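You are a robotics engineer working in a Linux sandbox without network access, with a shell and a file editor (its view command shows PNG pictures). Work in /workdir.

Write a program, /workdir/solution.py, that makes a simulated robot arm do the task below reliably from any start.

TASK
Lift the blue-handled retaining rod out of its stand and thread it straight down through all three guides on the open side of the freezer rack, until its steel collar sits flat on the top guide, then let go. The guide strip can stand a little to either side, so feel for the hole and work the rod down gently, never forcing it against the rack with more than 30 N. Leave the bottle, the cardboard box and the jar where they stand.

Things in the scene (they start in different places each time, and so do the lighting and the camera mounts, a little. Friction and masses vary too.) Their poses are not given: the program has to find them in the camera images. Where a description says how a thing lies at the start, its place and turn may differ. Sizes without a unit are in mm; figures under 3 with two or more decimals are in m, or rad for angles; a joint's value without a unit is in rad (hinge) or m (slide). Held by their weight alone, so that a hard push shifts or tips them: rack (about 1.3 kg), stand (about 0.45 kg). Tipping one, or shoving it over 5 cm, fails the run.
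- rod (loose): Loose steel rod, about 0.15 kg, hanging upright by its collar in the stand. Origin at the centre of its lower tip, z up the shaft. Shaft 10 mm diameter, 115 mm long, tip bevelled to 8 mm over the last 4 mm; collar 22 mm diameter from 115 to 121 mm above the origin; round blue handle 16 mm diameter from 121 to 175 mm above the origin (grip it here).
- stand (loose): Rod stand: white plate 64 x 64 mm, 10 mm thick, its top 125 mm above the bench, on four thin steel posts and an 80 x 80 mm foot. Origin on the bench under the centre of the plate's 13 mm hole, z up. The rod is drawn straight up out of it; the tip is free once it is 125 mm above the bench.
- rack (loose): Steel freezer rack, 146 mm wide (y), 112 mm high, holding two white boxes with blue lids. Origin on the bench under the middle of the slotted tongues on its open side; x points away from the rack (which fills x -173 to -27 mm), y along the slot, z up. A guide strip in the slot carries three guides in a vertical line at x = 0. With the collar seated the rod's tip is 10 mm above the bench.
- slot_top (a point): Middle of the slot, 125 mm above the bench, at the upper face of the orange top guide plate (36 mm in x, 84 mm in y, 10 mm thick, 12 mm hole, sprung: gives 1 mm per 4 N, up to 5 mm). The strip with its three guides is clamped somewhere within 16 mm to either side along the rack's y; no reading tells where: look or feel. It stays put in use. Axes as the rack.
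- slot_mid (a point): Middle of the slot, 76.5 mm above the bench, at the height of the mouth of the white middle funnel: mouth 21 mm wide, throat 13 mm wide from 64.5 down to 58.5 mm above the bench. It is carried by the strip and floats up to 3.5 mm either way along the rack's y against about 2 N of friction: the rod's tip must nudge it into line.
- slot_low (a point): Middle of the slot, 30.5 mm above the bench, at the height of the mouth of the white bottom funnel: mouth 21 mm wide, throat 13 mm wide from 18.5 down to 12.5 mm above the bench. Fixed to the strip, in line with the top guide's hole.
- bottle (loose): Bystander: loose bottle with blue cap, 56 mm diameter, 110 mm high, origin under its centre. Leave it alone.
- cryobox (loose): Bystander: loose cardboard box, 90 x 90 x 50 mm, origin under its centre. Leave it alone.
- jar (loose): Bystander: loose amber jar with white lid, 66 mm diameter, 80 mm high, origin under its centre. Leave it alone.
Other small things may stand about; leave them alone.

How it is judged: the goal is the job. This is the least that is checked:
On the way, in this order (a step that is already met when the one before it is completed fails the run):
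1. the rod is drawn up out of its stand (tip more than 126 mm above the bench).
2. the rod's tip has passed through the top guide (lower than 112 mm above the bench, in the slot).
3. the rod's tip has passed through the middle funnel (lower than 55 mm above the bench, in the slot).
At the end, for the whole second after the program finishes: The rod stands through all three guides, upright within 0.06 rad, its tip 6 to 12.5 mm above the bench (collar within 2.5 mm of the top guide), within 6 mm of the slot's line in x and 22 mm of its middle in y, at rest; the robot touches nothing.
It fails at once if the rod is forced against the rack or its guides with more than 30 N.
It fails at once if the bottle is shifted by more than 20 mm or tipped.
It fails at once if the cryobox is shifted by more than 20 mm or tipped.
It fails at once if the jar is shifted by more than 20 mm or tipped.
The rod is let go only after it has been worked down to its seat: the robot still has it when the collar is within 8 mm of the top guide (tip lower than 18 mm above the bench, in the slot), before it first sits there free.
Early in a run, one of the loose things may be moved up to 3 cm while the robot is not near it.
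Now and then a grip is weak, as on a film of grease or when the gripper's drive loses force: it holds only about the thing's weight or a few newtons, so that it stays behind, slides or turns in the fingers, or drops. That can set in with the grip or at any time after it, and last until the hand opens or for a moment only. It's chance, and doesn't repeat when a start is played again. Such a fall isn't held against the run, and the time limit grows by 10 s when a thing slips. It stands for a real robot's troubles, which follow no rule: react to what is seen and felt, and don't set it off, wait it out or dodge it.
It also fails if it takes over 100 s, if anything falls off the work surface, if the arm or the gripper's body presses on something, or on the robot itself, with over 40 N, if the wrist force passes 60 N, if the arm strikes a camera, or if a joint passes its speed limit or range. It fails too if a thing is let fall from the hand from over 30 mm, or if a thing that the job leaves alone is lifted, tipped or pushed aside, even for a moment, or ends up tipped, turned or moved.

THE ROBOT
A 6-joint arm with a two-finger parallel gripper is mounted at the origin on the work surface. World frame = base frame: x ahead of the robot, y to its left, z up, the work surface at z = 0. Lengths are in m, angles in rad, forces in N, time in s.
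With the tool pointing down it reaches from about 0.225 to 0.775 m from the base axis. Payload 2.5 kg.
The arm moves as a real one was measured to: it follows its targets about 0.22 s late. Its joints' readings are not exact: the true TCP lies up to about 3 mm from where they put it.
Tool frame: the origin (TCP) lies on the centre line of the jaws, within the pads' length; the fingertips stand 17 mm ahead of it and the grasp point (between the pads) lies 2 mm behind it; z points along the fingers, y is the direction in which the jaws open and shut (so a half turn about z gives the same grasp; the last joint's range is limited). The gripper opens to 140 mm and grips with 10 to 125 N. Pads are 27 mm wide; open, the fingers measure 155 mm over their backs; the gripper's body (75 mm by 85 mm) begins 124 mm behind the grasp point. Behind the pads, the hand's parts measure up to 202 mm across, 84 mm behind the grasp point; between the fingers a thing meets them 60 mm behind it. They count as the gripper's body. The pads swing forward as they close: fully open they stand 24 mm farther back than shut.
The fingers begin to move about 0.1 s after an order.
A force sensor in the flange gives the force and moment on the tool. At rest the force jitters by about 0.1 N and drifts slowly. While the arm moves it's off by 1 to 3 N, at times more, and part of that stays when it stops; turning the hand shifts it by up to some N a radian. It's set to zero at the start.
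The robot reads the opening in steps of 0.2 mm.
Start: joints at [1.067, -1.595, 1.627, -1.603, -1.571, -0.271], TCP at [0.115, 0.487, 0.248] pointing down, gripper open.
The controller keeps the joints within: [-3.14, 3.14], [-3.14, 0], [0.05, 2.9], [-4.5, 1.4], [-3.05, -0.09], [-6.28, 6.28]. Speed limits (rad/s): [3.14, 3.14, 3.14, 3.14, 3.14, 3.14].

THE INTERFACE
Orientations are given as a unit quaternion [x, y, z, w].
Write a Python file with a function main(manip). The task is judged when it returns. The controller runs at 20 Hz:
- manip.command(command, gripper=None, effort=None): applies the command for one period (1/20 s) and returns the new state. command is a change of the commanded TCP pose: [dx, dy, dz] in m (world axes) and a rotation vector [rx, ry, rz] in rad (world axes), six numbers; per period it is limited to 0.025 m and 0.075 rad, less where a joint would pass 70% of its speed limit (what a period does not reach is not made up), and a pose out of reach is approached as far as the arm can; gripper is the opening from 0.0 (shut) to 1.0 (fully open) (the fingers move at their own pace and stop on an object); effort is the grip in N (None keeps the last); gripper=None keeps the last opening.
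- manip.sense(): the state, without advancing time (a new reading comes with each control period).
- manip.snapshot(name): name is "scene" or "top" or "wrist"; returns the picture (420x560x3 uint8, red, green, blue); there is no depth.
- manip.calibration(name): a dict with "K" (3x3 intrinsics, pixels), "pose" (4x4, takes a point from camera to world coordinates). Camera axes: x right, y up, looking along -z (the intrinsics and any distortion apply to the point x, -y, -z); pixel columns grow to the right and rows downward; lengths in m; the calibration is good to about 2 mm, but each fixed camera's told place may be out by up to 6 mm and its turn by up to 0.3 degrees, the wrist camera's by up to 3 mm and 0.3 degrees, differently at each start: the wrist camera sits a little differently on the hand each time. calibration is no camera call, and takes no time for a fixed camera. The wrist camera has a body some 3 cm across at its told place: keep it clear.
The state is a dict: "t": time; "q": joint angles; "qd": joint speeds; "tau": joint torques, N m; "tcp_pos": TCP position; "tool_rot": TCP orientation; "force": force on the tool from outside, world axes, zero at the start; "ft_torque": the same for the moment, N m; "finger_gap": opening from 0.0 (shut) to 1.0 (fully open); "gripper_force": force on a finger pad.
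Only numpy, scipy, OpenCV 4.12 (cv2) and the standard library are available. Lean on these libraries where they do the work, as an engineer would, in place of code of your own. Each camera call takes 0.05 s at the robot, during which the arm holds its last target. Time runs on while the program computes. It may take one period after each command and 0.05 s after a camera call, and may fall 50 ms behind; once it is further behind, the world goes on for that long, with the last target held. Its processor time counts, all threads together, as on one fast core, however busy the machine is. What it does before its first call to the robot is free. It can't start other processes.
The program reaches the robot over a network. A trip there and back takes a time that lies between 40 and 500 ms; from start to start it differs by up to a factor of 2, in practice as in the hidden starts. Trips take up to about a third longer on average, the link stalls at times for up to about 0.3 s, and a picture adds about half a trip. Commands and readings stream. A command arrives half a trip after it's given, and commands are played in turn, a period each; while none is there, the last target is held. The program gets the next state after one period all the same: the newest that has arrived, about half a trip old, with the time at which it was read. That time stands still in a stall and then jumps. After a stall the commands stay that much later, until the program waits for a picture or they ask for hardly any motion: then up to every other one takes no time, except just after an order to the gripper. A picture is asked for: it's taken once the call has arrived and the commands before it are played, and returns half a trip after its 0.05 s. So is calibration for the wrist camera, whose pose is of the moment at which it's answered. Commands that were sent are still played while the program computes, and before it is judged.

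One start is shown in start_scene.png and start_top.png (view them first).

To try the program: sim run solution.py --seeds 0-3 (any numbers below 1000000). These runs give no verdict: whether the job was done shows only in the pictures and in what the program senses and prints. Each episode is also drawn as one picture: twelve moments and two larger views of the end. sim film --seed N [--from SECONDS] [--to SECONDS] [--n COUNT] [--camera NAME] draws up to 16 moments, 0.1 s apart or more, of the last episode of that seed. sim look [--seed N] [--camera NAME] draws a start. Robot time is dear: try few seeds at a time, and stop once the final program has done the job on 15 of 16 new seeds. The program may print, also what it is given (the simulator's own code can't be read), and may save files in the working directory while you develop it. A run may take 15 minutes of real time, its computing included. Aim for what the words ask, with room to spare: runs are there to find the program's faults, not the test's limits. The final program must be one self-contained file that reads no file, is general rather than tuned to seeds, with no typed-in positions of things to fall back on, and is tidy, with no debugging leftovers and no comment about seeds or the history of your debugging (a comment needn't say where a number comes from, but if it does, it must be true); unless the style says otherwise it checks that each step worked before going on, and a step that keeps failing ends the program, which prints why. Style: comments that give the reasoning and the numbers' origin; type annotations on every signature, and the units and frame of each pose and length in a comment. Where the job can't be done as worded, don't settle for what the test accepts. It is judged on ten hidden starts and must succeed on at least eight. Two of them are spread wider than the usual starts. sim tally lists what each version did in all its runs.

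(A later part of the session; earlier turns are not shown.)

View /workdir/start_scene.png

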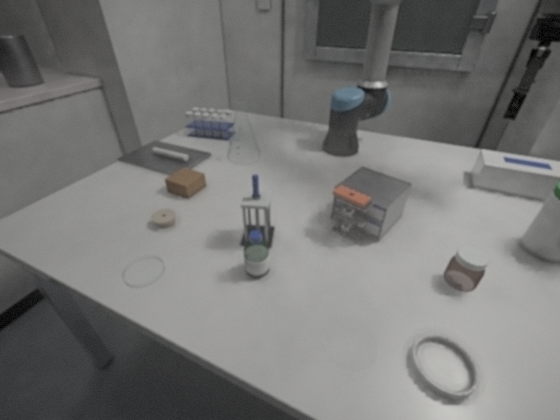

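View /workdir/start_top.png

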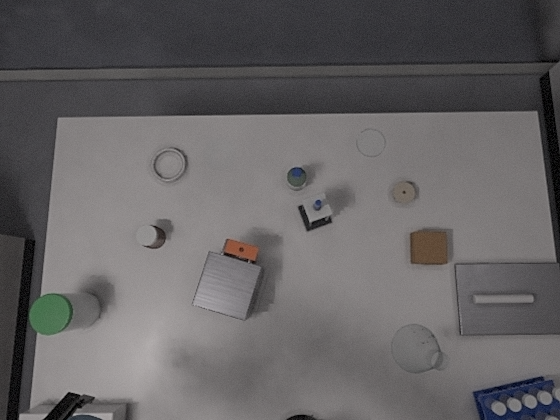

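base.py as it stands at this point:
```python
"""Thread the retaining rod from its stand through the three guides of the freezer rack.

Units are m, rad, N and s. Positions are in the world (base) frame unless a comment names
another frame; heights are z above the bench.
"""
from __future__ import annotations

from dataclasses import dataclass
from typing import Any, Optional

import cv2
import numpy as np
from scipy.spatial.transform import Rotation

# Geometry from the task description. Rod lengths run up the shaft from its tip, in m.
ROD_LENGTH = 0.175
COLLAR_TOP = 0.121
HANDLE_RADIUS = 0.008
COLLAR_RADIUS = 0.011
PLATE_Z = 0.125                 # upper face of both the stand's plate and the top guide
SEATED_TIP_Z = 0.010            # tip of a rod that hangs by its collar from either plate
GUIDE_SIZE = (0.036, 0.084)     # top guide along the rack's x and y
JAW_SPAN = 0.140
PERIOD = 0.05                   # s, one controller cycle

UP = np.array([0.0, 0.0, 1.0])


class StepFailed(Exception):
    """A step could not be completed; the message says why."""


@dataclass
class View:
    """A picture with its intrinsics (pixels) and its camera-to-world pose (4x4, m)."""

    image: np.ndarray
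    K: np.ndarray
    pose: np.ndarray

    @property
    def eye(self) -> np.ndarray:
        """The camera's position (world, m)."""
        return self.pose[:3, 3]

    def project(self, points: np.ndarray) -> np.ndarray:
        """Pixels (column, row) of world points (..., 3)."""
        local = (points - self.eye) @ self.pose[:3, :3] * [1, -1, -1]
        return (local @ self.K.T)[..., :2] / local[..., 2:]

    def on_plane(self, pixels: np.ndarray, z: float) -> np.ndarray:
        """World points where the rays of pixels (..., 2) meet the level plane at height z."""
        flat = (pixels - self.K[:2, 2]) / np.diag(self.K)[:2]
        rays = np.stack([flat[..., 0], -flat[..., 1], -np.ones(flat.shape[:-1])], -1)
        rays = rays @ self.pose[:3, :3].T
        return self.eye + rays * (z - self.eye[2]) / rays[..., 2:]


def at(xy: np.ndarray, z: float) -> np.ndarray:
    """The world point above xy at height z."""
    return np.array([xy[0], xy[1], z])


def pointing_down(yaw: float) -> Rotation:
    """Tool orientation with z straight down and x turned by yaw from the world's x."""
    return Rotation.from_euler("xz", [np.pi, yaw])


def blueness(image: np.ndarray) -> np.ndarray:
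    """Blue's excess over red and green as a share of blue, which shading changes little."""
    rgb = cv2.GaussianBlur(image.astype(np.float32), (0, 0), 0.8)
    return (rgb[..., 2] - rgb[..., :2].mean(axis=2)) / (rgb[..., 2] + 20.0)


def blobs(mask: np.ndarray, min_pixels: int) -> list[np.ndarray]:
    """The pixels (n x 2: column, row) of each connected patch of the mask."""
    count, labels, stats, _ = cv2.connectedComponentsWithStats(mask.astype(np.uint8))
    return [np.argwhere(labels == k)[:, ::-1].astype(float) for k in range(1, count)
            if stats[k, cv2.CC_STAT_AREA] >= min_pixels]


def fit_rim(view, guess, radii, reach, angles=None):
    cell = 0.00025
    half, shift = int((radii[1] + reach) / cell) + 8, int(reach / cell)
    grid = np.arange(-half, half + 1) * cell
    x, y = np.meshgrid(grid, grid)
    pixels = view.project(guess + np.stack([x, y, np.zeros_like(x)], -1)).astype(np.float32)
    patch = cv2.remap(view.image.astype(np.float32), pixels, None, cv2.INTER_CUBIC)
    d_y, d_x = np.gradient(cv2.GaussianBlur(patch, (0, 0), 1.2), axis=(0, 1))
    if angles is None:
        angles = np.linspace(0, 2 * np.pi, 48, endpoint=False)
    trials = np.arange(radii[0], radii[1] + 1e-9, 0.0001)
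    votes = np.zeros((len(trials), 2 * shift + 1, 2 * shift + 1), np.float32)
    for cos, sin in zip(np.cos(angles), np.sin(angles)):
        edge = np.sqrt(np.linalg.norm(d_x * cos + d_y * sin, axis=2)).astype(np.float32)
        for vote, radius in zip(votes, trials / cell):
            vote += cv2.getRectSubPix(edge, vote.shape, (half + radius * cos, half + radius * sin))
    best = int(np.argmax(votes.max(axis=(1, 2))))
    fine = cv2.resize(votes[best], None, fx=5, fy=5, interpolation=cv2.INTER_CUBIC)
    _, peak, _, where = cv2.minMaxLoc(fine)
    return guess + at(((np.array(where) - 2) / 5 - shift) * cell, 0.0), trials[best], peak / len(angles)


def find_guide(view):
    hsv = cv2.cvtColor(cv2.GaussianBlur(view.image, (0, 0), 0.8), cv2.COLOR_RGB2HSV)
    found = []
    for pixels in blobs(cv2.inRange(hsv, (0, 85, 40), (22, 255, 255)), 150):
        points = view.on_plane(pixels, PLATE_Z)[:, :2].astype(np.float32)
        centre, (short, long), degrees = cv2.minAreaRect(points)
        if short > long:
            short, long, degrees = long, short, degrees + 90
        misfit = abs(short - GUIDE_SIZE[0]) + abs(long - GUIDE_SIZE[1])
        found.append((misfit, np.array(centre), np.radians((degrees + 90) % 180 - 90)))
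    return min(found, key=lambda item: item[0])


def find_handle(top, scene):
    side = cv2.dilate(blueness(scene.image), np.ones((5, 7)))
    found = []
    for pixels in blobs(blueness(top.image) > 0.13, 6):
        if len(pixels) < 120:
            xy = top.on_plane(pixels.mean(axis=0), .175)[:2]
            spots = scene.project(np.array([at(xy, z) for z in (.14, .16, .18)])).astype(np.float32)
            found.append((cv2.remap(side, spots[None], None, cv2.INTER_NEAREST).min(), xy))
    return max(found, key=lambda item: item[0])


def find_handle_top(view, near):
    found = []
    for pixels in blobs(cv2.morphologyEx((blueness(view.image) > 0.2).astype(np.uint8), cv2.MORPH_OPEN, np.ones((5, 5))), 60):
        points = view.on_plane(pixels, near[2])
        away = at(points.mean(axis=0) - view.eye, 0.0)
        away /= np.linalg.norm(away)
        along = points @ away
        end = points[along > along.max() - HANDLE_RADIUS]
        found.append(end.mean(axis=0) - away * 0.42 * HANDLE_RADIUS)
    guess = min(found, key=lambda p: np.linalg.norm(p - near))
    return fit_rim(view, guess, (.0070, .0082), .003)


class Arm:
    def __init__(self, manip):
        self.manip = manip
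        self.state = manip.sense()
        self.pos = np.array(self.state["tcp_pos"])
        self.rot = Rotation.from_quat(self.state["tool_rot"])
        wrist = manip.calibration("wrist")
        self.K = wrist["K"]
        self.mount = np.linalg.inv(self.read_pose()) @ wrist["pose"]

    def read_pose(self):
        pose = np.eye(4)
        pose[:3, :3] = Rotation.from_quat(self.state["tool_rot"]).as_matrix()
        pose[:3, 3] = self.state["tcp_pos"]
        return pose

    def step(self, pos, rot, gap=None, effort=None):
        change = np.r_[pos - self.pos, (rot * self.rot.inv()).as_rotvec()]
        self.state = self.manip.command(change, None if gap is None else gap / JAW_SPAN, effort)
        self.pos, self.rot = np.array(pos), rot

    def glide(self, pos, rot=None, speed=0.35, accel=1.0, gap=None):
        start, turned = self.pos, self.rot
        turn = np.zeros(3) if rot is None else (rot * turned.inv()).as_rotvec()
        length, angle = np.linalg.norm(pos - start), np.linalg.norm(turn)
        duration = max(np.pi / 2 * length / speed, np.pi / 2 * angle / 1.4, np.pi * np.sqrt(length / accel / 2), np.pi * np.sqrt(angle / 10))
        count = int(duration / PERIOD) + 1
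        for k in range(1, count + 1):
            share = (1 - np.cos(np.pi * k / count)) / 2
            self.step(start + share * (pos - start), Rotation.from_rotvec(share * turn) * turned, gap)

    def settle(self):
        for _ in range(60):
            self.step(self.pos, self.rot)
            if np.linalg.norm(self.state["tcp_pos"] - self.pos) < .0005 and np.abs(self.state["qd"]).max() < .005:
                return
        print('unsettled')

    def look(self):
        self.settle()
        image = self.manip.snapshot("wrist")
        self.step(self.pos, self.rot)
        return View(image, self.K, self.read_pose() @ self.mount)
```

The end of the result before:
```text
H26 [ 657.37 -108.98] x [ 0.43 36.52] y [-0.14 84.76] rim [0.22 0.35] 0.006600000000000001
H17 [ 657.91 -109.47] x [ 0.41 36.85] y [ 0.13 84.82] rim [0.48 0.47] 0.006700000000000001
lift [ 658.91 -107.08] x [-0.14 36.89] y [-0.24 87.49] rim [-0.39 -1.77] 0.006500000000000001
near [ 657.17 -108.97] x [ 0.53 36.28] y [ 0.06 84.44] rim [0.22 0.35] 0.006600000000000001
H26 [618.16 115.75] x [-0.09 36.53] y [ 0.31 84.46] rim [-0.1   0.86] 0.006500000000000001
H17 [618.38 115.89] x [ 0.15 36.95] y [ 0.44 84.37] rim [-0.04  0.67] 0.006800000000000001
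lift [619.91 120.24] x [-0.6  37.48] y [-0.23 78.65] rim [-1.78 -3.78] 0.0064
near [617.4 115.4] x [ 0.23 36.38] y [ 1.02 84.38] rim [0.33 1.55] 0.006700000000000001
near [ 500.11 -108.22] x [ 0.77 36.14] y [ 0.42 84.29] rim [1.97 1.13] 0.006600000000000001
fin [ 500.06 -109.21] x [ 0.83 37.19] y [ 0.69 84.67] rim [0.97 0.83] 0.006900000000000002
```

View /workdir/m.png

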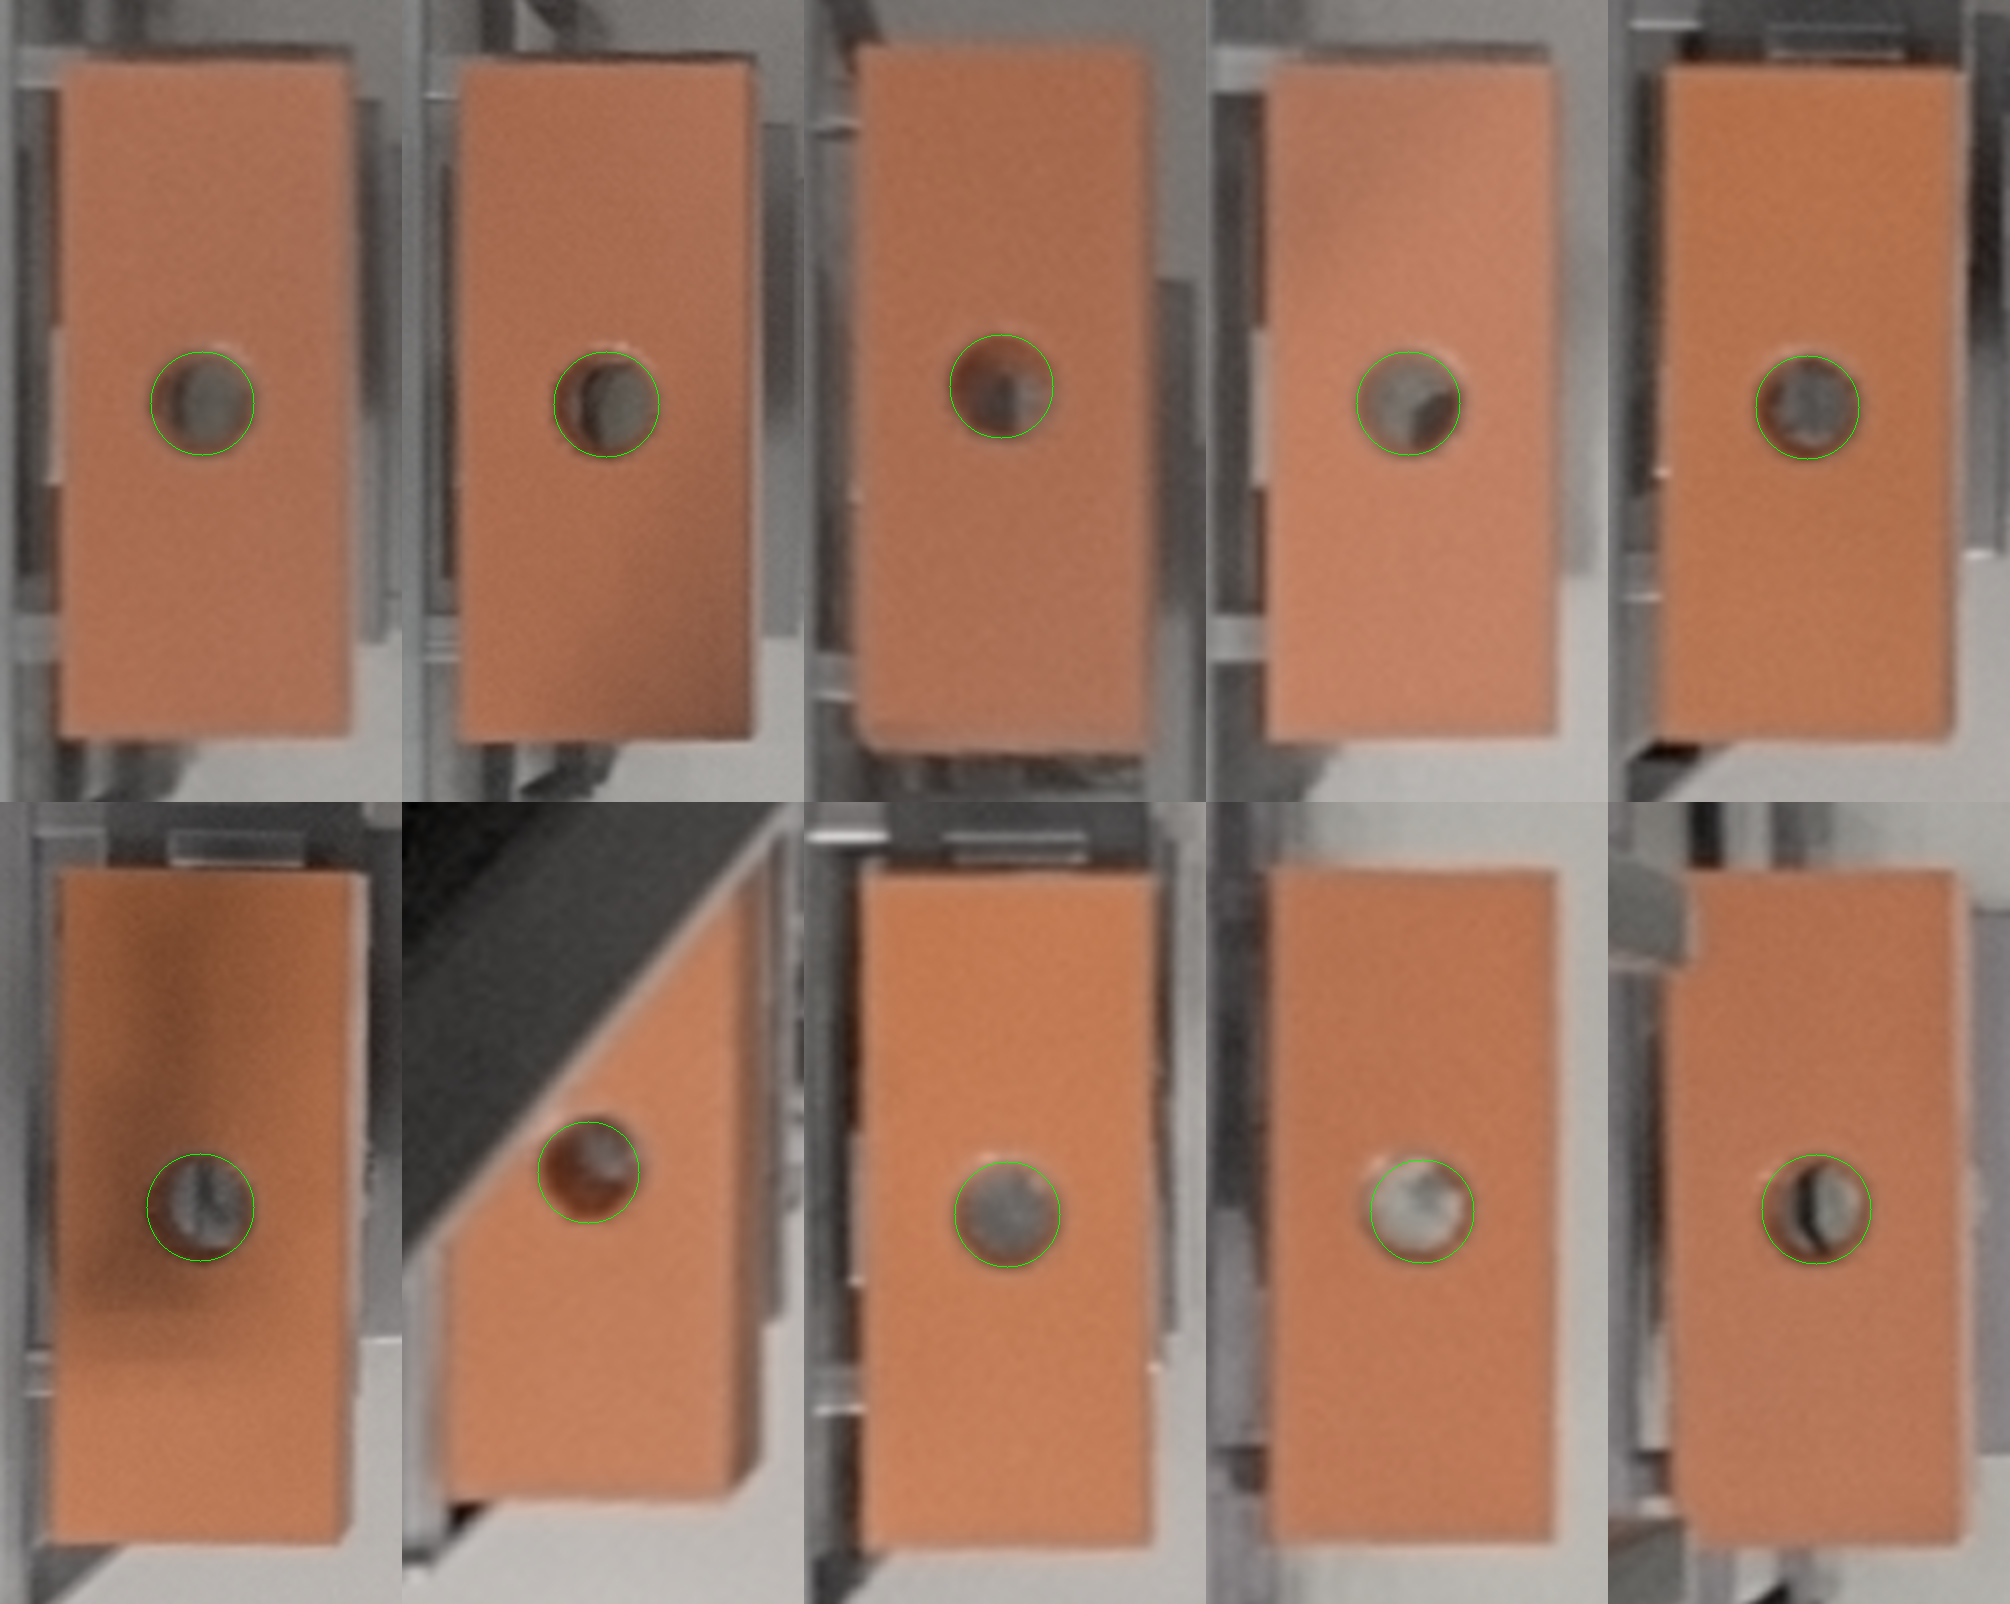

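```bash
cd /workdir; cat > solution.py <<'E'
"""Thread the retaining rod from its stand through the three guides of the freezer rack.

1. The fixed cameras find the handle and the orange top guide to about a centimetre.
2. The wrist camera sees the handle from three hand poses. That fixes both the handle and the
   camera's own mounting error, which is larger than the 2 mm by which the tip may miss the hole.
3. The rod is gripped, lifted a little to test the grip, drawn out and carried to the rack.
4. One more wrist picture gives the hole and shows whether the rod has slid in the fingers.
5. The rod is worked down by feel until the collar presses on the sprung guide, and let go.

Units are m, rad, N and s. Positions are in the world (base) frame unless a comment names
another frame; heights are z above the bench.
"""
from __future__ import annotations

from dataclasses import dataclass
from typing import Any, Optional

import cv2
import numpy as np
from scipy.optimize import least_squares
from scipy.spatial.transform import Rotation

# From the task description (lengths and heights in m).
ROD_LENGTH = 0.175
HANDLE_RADIUS = 0.008
PLATE_Z = 0.125                     # upper face of both the stand's plate and the top guide
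FUNNEL_MOUTHS_Z = (0.0765, 0.0305)
SEATED_TIP_Z = 0.010                # tip of a rod that hangs by its collar from either plate
SEATED_TOP_Z = SEATED_TIP_Z + ROD_LENGTH
GUIDE_SIZE = np.array([0.036, 0.084])   # top guide, along the rack's x and y
JAW_SPAN = 0.140
PERIOD = 0.05                       # s, one controller cycle

# The grip (m, N). The fingertips stand 17 mm ahead of the TCP and the handle is 54 mm long, so
# a TCP 29 mm below its top puts 46 mm of it between the pads and clears the collar by 8 mm.
GRIP_DEPTH = 0.029
COLLAR_CLEARANCE = 0.008
OPEN_GAP = 0.045                    # 14 mm to spare on each side of the handle
GRIP_FORCE = 20.0                   # measured to hold the 1.5 N rod against more than 30 N

# Travel (m). At this TCP height the tip clears both plates by 49 mm, which is more than the
# rod can slide while it is still between the pads.
TRAVEL_Z = 0.320
# Looking from this far back along the tool's x puts the wrist camera (74 mm off the tool's
# axis) nearly overhead, so that no side faces show and the rod in the hand hides nothing.
STAND_OFF = 0.060

# Working the rod down (m, m/s, N). News of a contact can take 0.9 s to act on the arm, so force
# is bounded by how far the command may lead the last position read. The arm's stiffness was
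# measured as 12 N/mm; in series with the top guide's 4 N/mm spring that makes 3 N/mm.
SPRUNG_LEAD = 0.005                 # 15 N on the top guide
RIGID_LEAD = 0.0018                 # 22 N on a funnel's rim
FEED_SPEED = 0.020
TOUCH_FORCE = 4.0                   # above the 1 to 3 N by which the moving sensor is off
JAM_FORCE = 9.0                     # well above what nudging the 2 N funnel aside takes
SIDE_FORCE = 2.5                    # the hand gives way to more than this, but not to the funnel
YIELD_SPEED = 0.0006                # overshoots by less than the hole's 1 mm of play

UP = np.array([0.0, 0.0, 1.0])


class StepFailed(Exception):
    """A step could not be completed; the message says why."""


class RodSlipped(Exception):
    """The grip did not hold, so the rod has to be found and gripped again."""


def at(xy: np.ndarray, z: float) -> np.ndarray:
    """The world point (m) above xy at height z."""
    return np.array([xy[0], xy[1], z])


def pointing_down(yaw: float) -> Rotation:
    """Tool orientation (world) with z straight down and x turned by yaw from the world's x."""
    return Rotation.from_euler("xz", [np.pi, yaw])


def transform(position: np.ndarray, rotation: Rotation) -> np.ndarray:
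    """The 4x4 pose with this position (m) and rotation, in the frame they are given in."""
    pose = np.eye(4)
    pose[:3, :3], pose[:3, 3] = rotation.as_matrix(), position
    return pose


def overhead(xy: np.ndarray) -> np.ndarray:
    """The TCP position (world, m) for travel above xy, lower where the arm is nearly straight."""
    # The reach shrinks with height: 0.775 m from the base axis is out of reach at TRAVEL_Z.
    return at(xy, TRAVEL_Z - max(0.0, np.hypot(xy[0], xy[1]) - 0.74))


# ---------------------------------------------------------------------------------- vision

@dataclass
class View:
    """A picture, its intrinsics (pixels) and its camera-to-world pose (4x4, m)."""

    image: np.ndarray
    K: np.ndarray
    pose: np.ndarray

    @property
    def eye(self) -> np.ndarray:
        """The camera's position (world, m)."""
        return self.pose[:3, 3]

    def project(self, points: np.ndarray) -> np.ndarray:
        """Pixels (column, row) of world points (..., 3)."""
        local = (points - self.eye) @ self.pose[:3, :3] * [1, -1, -1]
        return (local @ self.K.T)[..., :2] / local[..., 2:]

    def on_plane(self, pixels: np.ndarray, z: float) -> np.ndarray:
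        """World points (m) where the rays of pixels (..., 2) meet the level plane at height z."""
        flat = (pixels - self.K[:2, 2]) / np.diag(self.K)[:2]
        rays = np.stack([flat[..., 0], -flat[..., 1], -np.ones(flat.shape[:-1])], -1)
        rays = rays @ self.pose[:3, :3].T
        return self.eye + rays * (z - self.eye[2]) / rays[..., 2:]

    def plan(self, centre: np.ndarray, yaw: float, half_x: int, half_y: int) -> np.ndarray:
        """The level plane through centre (world, m), resampled in square cells of PLAN_CELL.

        Columns run along the direction yaw; the centre is at column half_x, row half_y.
        """
        x, y = np.meshgrid(np.arange(-half_x, half_x + 1), np.arange(-half_y, half_y + 1))
        turn = Rotation.from_euler("z", yaw).as_matrix()
        points = centre + PLAN_CELL * np.stack([x, y], -1) @ turn[:, :2].T
        pixels = self.project(points).astype(np.float32)
        return cv2.remap(self.image.astype(np.float32), pixels, None, cv2.INTER_CUBIC)


PLAN_CELL = 0.00025                 # m; a wrist pixel covers 0.4 to 1 mm


def blueness(image: np.ndarray) -> np.ndarray:
    """Blue's excess over red and green as a share of blue, which shading changes little."""
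    rgb = cv2.GaussianBlur(image.astype(np.float32), (0, 0), 0.8)
    return (rgb[..., 2] - rgb[..., :2].mean(axis=2)) / (rgb[..., 2] + 20.0)   # 20 damps noise


def blobs(mask: np.ndarray, min_pixels: int) -> list[np.ndarray]:
    """The pixels (n x 2: column, row) of each connected patch of the mask."""
    count, labels, stats, _ = cv2.connectedComponentsWithStats(mask.astype(np.uint8))
    return [np.argwhere(labels == k)[:, ::-1].astype(float) for k in range(1, count)
            if stats[k, cv2.CC_STAT_AREA] >= min_pixels]


def find_guide(view: View) -> Optional[tuple[np.ndarray, float]]:
    """Rough centre (world, m) and yaw of the top guide: the orange patch of the right size."""
    hsv = cv2.cvtColor(cv2.GaussianBlur(view.image, (0, 0), 0.8), cv2.COLOR_RGB2HSV)
    # The cardboard box has nearly the same colour, but its outline misfits by some 50 mm.
    best, best_misfit = None, 0.025
    for pixels in blobs(cv2.inRange(hsv, (0, 85, 40), (22, 255, 255)), 150):
        points = view.on_plane(pixels, PLATE_Z)[:, :2].astype(np.float32)
        centre, size, degrees = cv2.minAreaRect(points)
        if size[0] > size[1]:
            size, degrees = size[::-1], degrees + 90
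        misfit = np.abs(size - GUIDE_SIZE).sum()
        if misfit < best_misfit:
            # The plate looks the same after a half turn: take the x that leads from the robot.
            best, best_misfit = (at(centre, PLATE_Z), np.radians((degrees + 90) % 180 - 90)), misfit
    return best


def find_hole(view: View) -> Optional[np.ndarray]:
    """The top guide's hole (world, m) in a wrist picture, as the middle of the plate's edges.

    The edges are steadier than the hole's own rim, through which the funnels show.
    """
    guide = find_guide(view)
    if guide is None:
        return None
    centre, yaw = guide
    half = np.round(GUIDE_SIZE / 2 / PLAN_CELL).astype(int)
    reach = 14                                  # cells searched on each side of an edge
    patch = view.plan(centre, yaw, half[0] + reach, half[1] + reach)
    orange = patch[..., 0] - patch[..., 2]
    inner = slice(3 * reach, -3 * reach)        # keeps clear of the corners
    shifts = []
    for profile in (orange[inner].mean(axis=0), orange[:, inner].mean(axis=1)):
        slope = np.abs(np.gradient(profile))
        for window in (slope[:2 * reach + 1], slope[-2 * reach - 1:]):
            weights = np.maximum(window - 0.3 * window.max(), 0.0)
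            shifts.append(np.average(np.arange(-reach, reach + 1), weights=weights) * PLAN_CELL)
    shifts = np.reshape(shifts, (2, 2))         # per axis: the lower and the upper edge
    if np.abs(np.diff(shifts)).max() > 0.003:   # wrong size: partly hidden, or something else
        return None
    return centre + Rotation.from_euler("z", yaw).apply(at(shifts.mean(axis=1), 0.0))


def handle_candidates(top: View, scene: View) -> list[np.ndarray]:
    """Likely places (world xy, m) of the upright handle, the likeliest first.

    From above it is a blue dot much like the bottle's cap. From the side it alone is blue all
    the way from 140 to 180 mm above the bench.
    """
    side = cv2.dilate(blueness(scene.image), np.ones((5, 7)))   # slack for the cameras' errors
    found = []
    for pixels in blobs(blueness(top.image) > 0.12, 6):
        if len(pixels) < 120:                                   # the handle covers about 40
            xy = top.on_plane(pixels.mean(axis=0), SEATED_TOP_Z - 0.01)[:2]
            spots = scene.project(np.array([[at(xy, z) for z in (0.14, 0.16, 0.18)]]))
            score = cv2.remap(side, spots.astype(np.float32), None, cv2.INTER_NEAREST).min()
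            if 0.225 < np.hypot(*xy) < 0.80:                    # about the arm's reach
                found.append((score, xy))
    return [xy for _, xy in sorted(found, key=lambda item: -item[0])]


def rough_handle_top(view: View, near: np.ndarray, within: float) -> Optional[np.ndarray]:
    """The top face's centre (world, m), to a millimetre or two, if it lies at near's height."""
    mask = cv2.morphologyEx((blueness(view.image) > 0.2).astype(np.uint8), cv2.MORPH_OPEN,
                            np.ones((5, 5)))
    best = None
    for pixels in blobs(mask, 60):
        # An upright handle leans away from the camera in the picture: its top is the far end.
        points = view.on_plane(pixels, near[2])
        away = at(points.mean(axis=0) - view.eye, 0.0)
        away /= np.linalg.norm(away)
        along = points @ away
        half_disc = points[along > along.max() - HANDLE_RADIUS]
        width = np.ptp(half_disc @ np.cross(UP, away))
        # A half disc's centroid lies 4 / (3 pi) of the radius from its centre.
        centre = half_disc.mean(axis=0) - away * HANDLE_RADIUS * 4 / (3 * np.pi)
        if 0.009 < width < 0.020 and np.linalg.norm(centre - near) < within:
            best, within = centre, np.linalg.norm(centre - near)
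    return best


def fit_handle_rim(view: View, guess: np.ndarray) -> np.ndarray:
    """The top face's centre (world, m) at guess's height: the circle with the clearest edge."""
    radii = np.arange(0.0070, 0.0083, 0.0001) / PLAN_CELL    # the rim shows at about 7.5 mm
    reach, zoom = 12, 5                                      # cells searched; sub-cell steps
    half = int(radii[-1]) + reach + 8
    patch = cv2.GaussianBlur(view.plan(guess, 0.0, half, half), (0, 0), 1.2)
    d_y, d_x = np.gradient(patch, axis=(0, 1))
    votes = np.zeros((len(radii), 2 * reach + 1, 2 * reach + 1), np.float32)
    for angle in np.linspace(0, 2 * np.pi, 48, endpoint=False):
        cos, sin = np.cos(angle), np.sin(angle)
        # The root keeps one strong stretch of edge from outvoting a faint but whole circle.
        edge = np.sqrt(np.linalg.norm(d_x * cos + d_y * sin, axis=2)).astype(np.float32)
        for vote, radius in zip(votes, radii):
            vote += cv2.getRectSubPix(edge, vote.shape, (half + radius * cos, half + radius * sin))
    best = votes[np.argmax(votes.max(axis=(1, 2)))]
    peak = cv2.minMaxLoc(cv2.resize(best, None, fx=zoom, fy=zoom, interpolation=cv2.INTER_CUBIC))[3]
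    return guess + at(((np.array(peak) - zoom // 2) / zoom - reach) * PLAN_CELL, 0.0)


def find_handle_top(view: View, near: np.ndarray, within: float) -> Optional[np.ndarray]:
    """The top face's centre (world, m) of a handle whose top is at near's height."""
    guess = rough_handle_top(view, near, within)
    return None if guess is None else fit_handle_rim(view, guess)


def find_handle_height(view: View, near: np.ndarray) -> Optional[float]:
    """The height (m) of the top of a handle that is known to stand on the vertical through near."""
    def slide_onto_vertical(point: np.ndarray) -> np.ndarray:
        ray = point - view.eye
        return view.eye + ray * ((near - view.eye)[:2] @ ray[:2]) / (ray[:2] @ ray[:2])

    guess = rough_handle_top(view, near, 0.02)
    if guess is None:
        return None
    return float(slide_onto_vertical(fit_handle_rim(view, slide_onto_vertical(guess)))[2])


# ------------------------------------------------------------------------------------ arm

class Arm:
    """The robot behind its slow link. Keeps the commanded TCP pose, as commands are changes."""

    def __init__(self, manip: Any) -> None:
        self.manip = manip
        self.state = manip.sense()
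        self.pos = self.read_pos                                # commanded (world, m)
        self.rot = Rotation.from_quat(self.state["tool_rot"])   # commanded (world)
        wrist = manip.calibration("wrist")
        self.K = wrist["K"]
        self.told_mount = np.linalg.inv(self.read_pose) @ wrist["pose"]   # camera to tool, m
        self.mount = self.told_mount

    @property
    def read_pos(self) -> np.ndarray:
        """The TCP position last read (world, m)."""
        return np.array(self.state["tcp_pos"])

    @property
    def read_pose(self) -> np.ndarray:
        """The tool-to-world pose last read (4x4, m)."""
        return transform(self.read_pos, Rotation.from_quat(self.state["tool_rot"]))

    @property
    def gap(self) -> float:
        """The opening of the jaws (m)."""
        return self.state["finger_gap"] * JAW_SPAN

    def step(self, pos: np.ndarray, rot: Optional[Rotation] = None,
             gap: Optional[float] = None) -> None:
        """Command this TCP pose (world, m) and opening (m) for one period."""
        rot = self.rot if rot is None else rot
        change = np.r_[pos - self.pos, (rot * self.rot.inv()).as_rotvec()]
        self.state = self.manip.command(change, None if gap is None else gap / JAW_SPAN, GRIP_FORCE)
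        self.pos, self.rot = np.array(pos), rot

    def glide(self, pos: np.ndarray, rot: Optional[Rotation] = None, speed: float = 0.35) -> None:
        """Move in a straight line to this TCP pose (world, m), at up to speed (m/s)."""
        start_pos, start_rot = self.pos, self.rot
        turn = np.zeros(3) if rot is None else (rot * start_rot.inv()).as_rotvec()
        length, angle = np.linalg.norm(pos - start_pos), np.linalg.norm(turn)
        # A half cosine of duration T peaks at pi L / 2T in speed and pi^2 L / 2T^2 in
        # acceleration. 1.3 rad/s is within the 0.075 rad a period; 1 m/s^2 is a tenth of gravity.
        duration = np.pi * max(length / speed / 2, angle / 1.3 / 2, np.sqrt(length / 2 / 1.0))
        count = int(duration / PERIOD) + 1
        for k in range(1, count + 1):
            share = (1 - np.cos(np.pi * k / count)) / 2
            self.step(start_pos + share * (pos - start_pos),
                      Rotation.from_rotvec(share * turn) * start_rot)

    def settle(self) -> None:
        """Wait until the arm rests at its target, making up any motion the controller clipped."""
        for _ in range(3):
            resting_since = self.state["t"]
            for _ in range(120):
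                self.step(self.pos)
                read_rot = Rotation.from_quat(self.state["tool_rot"])
                if np.abs(self.state["qd"]).max() > 0.005:
                    resting_since = self.state["t"]
                elif (np.linalg.norm(self.read_pos - self.pos) < 0.0006
                      and (read_rot * self.rot.inv()).magnitude() < 0.003):
                    return
                elif self.state["t"] - resting_since > 1.5:     # longer than the link's worst lag
                    break
            target = self.pos, self.rot
            self.pos, self.rot = self.read_pos, read_rot
            self.glide(*target, speed=0.1)
        raise StepFailed("the arm does not reach its target")

    def hold(self, seconds: float) -> np.ndarray:
        """Keep the target for a while; returns the mean force meanwhile (world, N)."""
        forces = []
        for _ in range(round(seconds / PERIOD)):
            self.step(self.pos)
            forces.append(self.state["force"])
        return np.mean(forces, axis=0)

    def open_jaws(self) -> None:
        """Open to OPEN_GAP and wait for the fingers."""
        for _ in range(80):
            self.step(self.pos, gap=OPEN_GAP)
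            if self.gap > OPEN_GAP - 0.005:
                return
        raise StepFailed("the gripper does not open")

    def close_jaws(self) -> None:
        """Close, and wait until the fingers have stopped on something or met."""
        stopped = 0
        for _ in range(80):
            self.step(self.pos, gap=0.0)
            stopped += self.gap < 2 * HANDLE_RADIUS + 0.003
            if stopped >= 6:                                    # 0.3 s for the force to build
                return
        raise StepFailed("the gripper does not close")

    def fixed_view(self, name: str) -> View:
        """A picture from the top or the scene camera."""
        calibration = self.manip.calibration(name)
        return View(self.manip.snapshot(name), calibration["K"], calibration["pose"])

    def wrist_view(self) -> View:
        """A wrist picture; the arm must be at rest, since the pose comes from its last reading."""
        image = self.manip.snapshot("wrist")
        self.step(self.pos)
        return View(image, self.K, self.read_pose @ self.mount)

    def look_from(self, pos: np.ndarray, rot: Optional[Rotation] = None) -> View:
        """Go to this TCP pose (world, m), come to rest and take a wrist picture."""
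        self.glide(pos, rot)
        self.settle()
        return self.wrist_view()

    def calibrate(self, sightings: list[tuple[np.ndarray, np.ndarray]]) -> np.ndarray:
        """Correct the camera's mount from sightings (tool pose, pixel) of the hanging rod's top.

        The mount's error turns with the hand and the rod does not, which tells them apart.
        Returns the top's position (world, m).
        """
        def mount(x: np.ndarray) -> np.ndarray:
            return self.told_mount @ transform(x[2:5], Rotation.from_rotvec(x[5:]))

        def residuals(x: np.ndarray) -> np.ndarray:
            misses = [View(np.empty(0), self.K, tool @ mount(x)).project(at(x, SEATED_TOP_Z)) - pixel
                      for tool, pixel in sightings]
            # Each over its likely size: 0.2 pixels, and half the stated 3 mm and 0.3 degrees,
            # the former widened for the arm's own error in height.
            return np.r_[np.ravel(misses) / 0.2, x[2:5] / 0.002, x[5:] / 0.0026]

        fit = least_squares(residuals, np.r_[sightings[-1][0][:2, 3], np.zeros(6)], x_scale=1e-3)
        if np.abs(fit.fun).max() > 5.0:
            raise StepFailed("the pictures of the handle do not agree")
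        self.mount = mount(fit.x)
        return at(fit.x, SEATED_TOP_Z)


# ------------------------------------------------------------------------------------ job

class Job:
    """The steps of the task, and what has been learnt about the scene so far."""

    def __init__(self, manip: Any) -> None:
        self.arm = Arm(manip)
        self.stand = np.zeros(3)        # top of the rod as it hangs in the stand (world, m)
        self.hole = np.zeros(3)         # the top guide's hole (world, m)
        self.yaw = 0.0                  # of the rack's x, and of the tool's x while working
        self.sightings: list[tuple[np.ndarray, np.ndarray]] = []
        self.tip = np.zeros(3)          # from the TCP to the held rod's tip (world axes, m)
        self.no_load = np.zeros(3)      # force read with the rod hanging free (world, N)

    def report(self, text: str) -> None:
        """Print a line of progress."""
        print(f"{self.arm.state['t']:5.1f} s  {text}")

    def viewpoint(self, point: np.ndarray) -> np.ndarray:
        """The TCP position (world, m) from which the wrist camera looks down on point."""
        return overhead(point[:2] - STAND_OFF * np.array([np.cos(self.yaw), np.sin(self.yaw)]))

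    def sight_handle(self, view: View, near: np.ndarray, within: float) -> np.ndarray:
        """Find the hanging rod's top (world, m) and keep the sighting for the calibration."""
        top = find_handle_top(view, near, within)
        if top is None:
            raise StepFailed("the wrist camera does not find the handle")
        self.sightings.append((self.arm.read_pose, view.project(top)))
        return top

    def survey(self) -> None:
        """Find the rack roughly and the rod exactly, and calibrate the wrist camera."""
        arm = self.arm
        top, scene = arm.fixed_view("top"), arm.fixed_view("scene")
        guide = find_guide(top) or find_guide(arm.fixed_view("top"))
        if guide is None:
            raise StepFailed("the top camera does not find the orange guide")
        # With the jaws along the slot, the pads take the middle funnel's side force squarely.
        self.hole, self.yaw = guide
        arm.step(arm.pos, gap=OPEN_GAP)
        arm.glide(overhead(arm.pos))
        reason = "the fixed cameras do not find the handle"
        # The likeliest place gets a second try, in case the stand moved between two pictures.
        candidates = handle_candidates(top, scene)
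        for xy in candidates[:1] + candidates[:3]:
            self.sightings = []
            try:
                # The stand may have been moved by 3 cm, and the fixed cameras err by 1 cm or so.
                view = arm.look_from(overhead(xy), pointing_down(self.yaw + 2.4))
                seen = self.sight_handle(view, at(xy, SEATED_TOP_Z), 0.055)
                view = arm.look_from(self.viewpoint(seen), pointing_down(self.yaw))
                self.sight_handle(view, seen, 0.02)
                self.stand = arm.calibrate(self.sightings)
                self.report(f"rod at {self.stand[:2].round(4)}, rack near {self.hole[:2].round(3)}")
                return
            except StepFailed as failure:
                reason = str(failure)
        raise StepFailed(reason)

    def check_held(self) -> None:
        """Raise RodSlipped if the fingers have closed on nothing."""
        if self.arm.gap < HANDLE_RADIUS:
            raise RodSlipped("the rod has left the fingers")

    def measure_slide(self, view: View) -> float:
        """Update where the tip is from a wrist picture; returns how far the rod slid down (m)."""
        self.check_held()
        tcp = self.arm.read_pos
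        top_z = find_handle_height(view, tcp + self.tip + ROD_LENGTH * UP)
        if top_z is None:
            raise RodSlipped("the handle is not seen between the fingers")
        slide = tcp[2] + self.tip[2] + ROD_LENGTH - top_z
        # Less than 2 mm of slide moves the handle by under 2 pixels, as shading can.
        if abs(slide) < 0.002:
            return 0.0
        self.tip = self.tip - slide * UP
        self.report(f"the rod has slid down by {slide * 1000:.0f} mm in the fingers")
        return slide

    def grip(self, top: np.ndarray) -> None:
        """Grip the rod that hangs with its top here (world, m), and test the grip."""
        arm = self.arm
        arm.glide(at(top, top[2] + 0.04))       # fingertips 23 mm above the handle
        arm.glide(top - GRIP_DEPTH * UP, speed=0.15)
        arm.settle()
        view = arm.wrist_view()
        if len(self.sightings) < 3:
            self.sight_handle(view, top, 0.008)
            top = self.stand = arm.calibrate(self.sightings)
        else:
            top = find_handle_top(view, top, 0.008)
            if top is None:
                raise StepFailed("the handle is not between the open fingers")
        arm.glide(top - GRIP_DEPTH * UP, speed=0.02)
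        arm.close_jaws()
        self.check_held()
        self.tip = (GRIP_DEPTH - ROD_LENGTH) * UP
        # After a short lift a weak grip shows while the rod can still only settle back.
        lift = 0.015
        slide = self.measure_slide(arm.look_from(arm.pos + lift * UP))
        if slide:
            arm.glide(arm.pos - np.clip(lift - slide - 0.003, 0.0, lift) * UP, speed=0.02)
            raise RodSlipped("the grip does not hold")
        self.no_load = arm.hold(0.2)
        self.report("rod gripped")

    def carry(self) -> None:
        """Draw the rod out of the stand, take it to the rack and find the hole."""
        arm = self.arm
        arm.glide(overhead(arm.pos), speed=0.2)
        arm.hold(0.25)                          # the arm lags by 0.22 s: the tip must be out first
        self.check_held()
        for _ in range(3):
            view = arm.look_from(self.viewpoint(self.hole))
            self.measure_slide(view)
            hole = find_hole(view)
            if hole is None:
                continue
            moved, self.hole = np.linalg.norm(hole - self.hole), hole
            if moved < 0.02:                    # from farther off, a side face shifts an edge
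                self.report(f"hole at {hole[:2].round(4)}")
                return
        raise StepFailed("the wrist camera does not find the top guide")

    def tip_z(self) -> float:
        """The tip's height (m) at the last reading."""
        return self.arm.read_pos[2] + self.tip[2]

    def feed(self, goal_z: float, limit: float) -> bool:
        """Lower the tip to goal_z (m). Stops and returns False if that takes over limit (N)."""
        arm = self.arm
        for _ in range(int(30 / PERIOD)):
            self.check_held()
            force, tip_z = arm.state["force"] - self.no_load, self.tip_z()
            if force[2] > limit:
                arm.step(at(arm.pos, arm.read_pos[2]))          # takes back the lead
                return False
            if tip_z < goal_z + 0.0007:
                return True
            lowest = max(goal_z, tip_z - SPRUNG_LEAD)
            for mouth in FUNNEL_MOUTHS_Z:                       # heights are good to about 2 mm
                if tip_z > mouth - 0.002:
                    lowest = max(lowest, min(tip_z, mouth + 0.002) - RIGID_LEAD)
            target = at(arm.pos, max(arm.pos[2] - FEED_SPEED * PERIOD, lowest - self.tip[2]))
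            side = np.linalg.norm(force[:2])
            if side > SIDE_FORCE and tip_z < PLATE_Z:
                target[:2] += force[:2] / side * YIELD_SPEED * PERIOD
            arm.step(target)
        raise StepFailed("the arm makes no headway")

    def enter(self) -> None:
        """Put the tip through the top guide, feeling around the hole's place if it lands beside it."""
        arm = self.arm
        # Offsets in the rack's x and y (mm). The bevelled tip finds the hole from 2 mm away, so
        # 3 mm steps leave no gaps. Most lie along x, the way the rod can turn between the pads.
        offsets = [(0, 0), (3, 0), (-3, 0), (1.5, 2.6), (-1.5, -2.6), (-1.5, 2.6), (1.5, -2.6),
                   (6, 0), (-6, 0), (9, 0), (-9, 0)]
        for offset in offsets:
            spot = self.hole + Rotation.from_euler("z", self.yaw).apply(at(offset, 0.0)) / 1000
            arm.glide(at(spot - self.tip, arm.pos[2]), speed=0.2)
            arm.glide(spot - self.tip + 0.005 * UP, speed=0.1)
            arm.settle()
            self.no_load = arm.hold(0.15)
            # The spring gives 5 mm at most, so a tip 8 mm down is in the hole.
            if self.feed(PLATE_Z - 0.008, TOUCH_FORCE):
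                self.report("tip in the top guide")
                return
            self.report(f"tip stopped {self.tip_z() * 1000:.1f} mm above the bench")
            self.measure_slide(arm.look_from(arm.pos + 0.008 * UP))
        raise StepFailed("the tip does not find the top guide's hole")

    def seat(self) -> None:
        """Work the rod through both funnels until the collar presses on the top guide."""
        arm = self.arm
        for _ in range(5):
            # If the rod slides up in a weak grip, the fingertips come down on the collar.
            if self.feed(SEATED_TIP_Z + 0.005, JAM_FORCE):
                self.feed(SEATED_TIP_Z - COLLAR_CLEARANCE - 0.004, TOUCH_FORCE)
            arm.hold(0.3)
            self.measure_slide(arm.wrist_view())
            # The lowest place where the tip could catch is the bottom throat, 8.5 mm higher.
            if self.tip_z() < SEATED_TIP_Z + 0.004:
                self.report(f"collar seated, tip {self.tip_z() * 1000:.1f} mm above the bench")
                return
            self.report(f"rod caught with its tip {self.tip_z() * 1000:.1f} mm above the bench")
            arm.glide(arm.pos + 0.004 * UP, speed=0.02)
            arm.settle()
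        raise StepFailed("the rod keeps catching in the guides")

    def let_go_and_look(self) -> Optional[np.ndarray]:
        """Open, rise, and return the rod's top (world, m) if it hangs in the guide or the stand."""
        arm = self.arm
        arm.open_jaws()
        arm.glide(overhead(arm.pos), speed=0.2)
        places = [at(self.hole, SEATED_TOP_Z), self.stand]
        for place in sorted(places, key=lambda place: np.linalg.norm(place - arm.pos)):
            top = find_handle_top(arm.look_from(overhead(place)), place, 0.006)
            if top is not None:
                return top
        return None

    def in_guide(self, top: np.ndarray) -> bool:
        """Whether a rod with its top here (world, m) hangs in the rack rather than the stand."""
        return np.linalg.norm(top - self.hole) < np.linalg.norm(top - self.stand + (SEATED_TOP_Z - PLATE_Z) * UP)

    def run(self) -> None:
        """Do the job, gripping the rod anew whenever it slips."""
        self.survey()
        top = self.stand
        for _ in range(4):
            seated = False
            try:
                from_stand = not self.in_guide(top)
                self.grip(top)
                if from_stand:
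                    self.carry()
                    self.enter()
                self.seat()
                seated = True
            except RodSlipped as slip:
                self.report(str(slip))
            top = self.let_go_and_look()
            if top is None:
                raise StepFailed("the rod hangs neither in the guides nor in its stand")
            if seated and self.in_guide(top):
                self.report(f"done: the rod stands in the guides at {top[:2].round(4)}")
                return
        raise StepFailed("the rod keeps slipping")


def main(manip: Any) -> None:
    """Run the job; a step that keeps failing ends it with the reason."""
    job = Job(manip)
    try:
        job.run()
    except StepFailed as failure:
        job.report(f"stopped: {failure}")
E
cat > dbg_tail.py <<'E'

import pickle,time
_main=main
class _M:
    def __init__(s,m): s.m=m; s.log=[]; s.pics=[]
    def __getattr__(s,k): return getattr(s.m,k)
    def command(s,c,g=None,e=None):
        st=s.m.command(c,g,e); s.log.append((np.array(c),g,st)); return st
_wv=Arm.wrist_view; _fv=Arm.fixed_view
def _w(s):
    v=_wv(s); s.manip.pics.append(('wrist',vars(v),s.state)); return v
def _f(s,n):
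    v=_fv(s,n); s.manip.pics.append((n,vars(v),s.state)); return v
Arm.wrist_view=_w; Arm.fixed_view=_f
def main(m):
    M=_M(m); n='d/s_%d.pkl'%(time.time()*1000); print(n)
    try: _main(M)
    finally: pickle.dump((M.log,M.pics),open(n,'wb'))
E
cat solution.py dbg_tail.py > dbg.py; sim run dbg.py --seeds 0-3
```

```text
seed 0: ran (39.03 s)
  peaks (forces smoothed over 0.04 s; joint_speed as a share of its limit): {'wrist_N': 8.56, 'joint_speed': 0.41}
  printed:
    d/s_1799218641293.pkl
      9.7 s  rod at [ 0.6757 -0.0892], rack near [0.598 0.2  ]
     14.4 s  rod gripped
     18.4 s  hole at [0.6021 0.1863]
     21.8 s  tip in the top guide
     34.8 s  collar seated, tip 8.9 mm above the bench
     37.6 s  done: the rod stands in the guides at [0.6014 0.1869]
seed 1: ran (35.12 s)
  peaks (forces smoothed over 0.04 s; joint_speed as a share of its limit): {'wrist_N': 9.21, 'joint_speed': 0.47}
  printed:
    d/s_1799218640794.pkl
      8.6 s  rod at [0.5957 0.0756], rack near [ 0.629 -0.097]
     13.0 s  rod gripped
     17.8 s  hole at [ 0.6596 -0.1111]
     21.0 s  tip in the top guide
     31.2 s  collar seated, tip 8.9 mm above the bench
     33.7 s  done: the rod stands in the guides at [ 0.6583 -0.1114]
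seed 2: ran (38.58 s)
  peaks (forces smoothed over 0.04 s; joint_speed as a share of its limit): {'wrist_N': 9.11, 'joint_speed': 0.41}
  printed:
    d/s_1799218640677.pkl
      9.9 s  rod at [ 0.6931 -0.0668], rack near [0.604 0.103]
     14.5 s  rod gripped
     19.5 s  hole at [0.6197 0.1161]
     22.9 s  tip in the top guide
     34.3 s  collar seated, tip 8.7 mm above the bench
     37.1 s  done: the rod stands in the guides at [0.6189 0.116 ]
seed 3: ran (50.33 s)
  peaks (forces smoothed over 0.04 s; joint_speed as a share of its limit): {'wrist_N': 9.9, 'joint_speed': 0.52}
  printed:
    d/s_1799218640902.pkl
      8.2 s  rod at [0.4509 0.1489], rack near [ 0.476 -0.106]
     12.6 s  the rod has slid down by 14 mm in the fingers
     12.7 s  the grip does not hold
     19.7 s  the rod has slid down by 15 mm in the fingers
     19.8 s  the grip does not hold
     26.9 s  rod gripped
     31.9 s  hole at [ 0.501  -0.1086]
     35.1 s  tip in the top guide
     46.3 s  collar seated, tip 8.7 mm above the bench
     48.9 s  done: the rod stands in the guides at [ 0.5009 -0.1077]
seed 0 drawn, picture: /workdir/pics/film_8_0.png
seed 1 drawn, picture: /workdir/pics/film_8_1.png
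seed 2 drawn, picture: /workdir/pics/film_8_2.png
seed 3 drawn, picture: /workdir/pics/film_8_3.png
4 run
```

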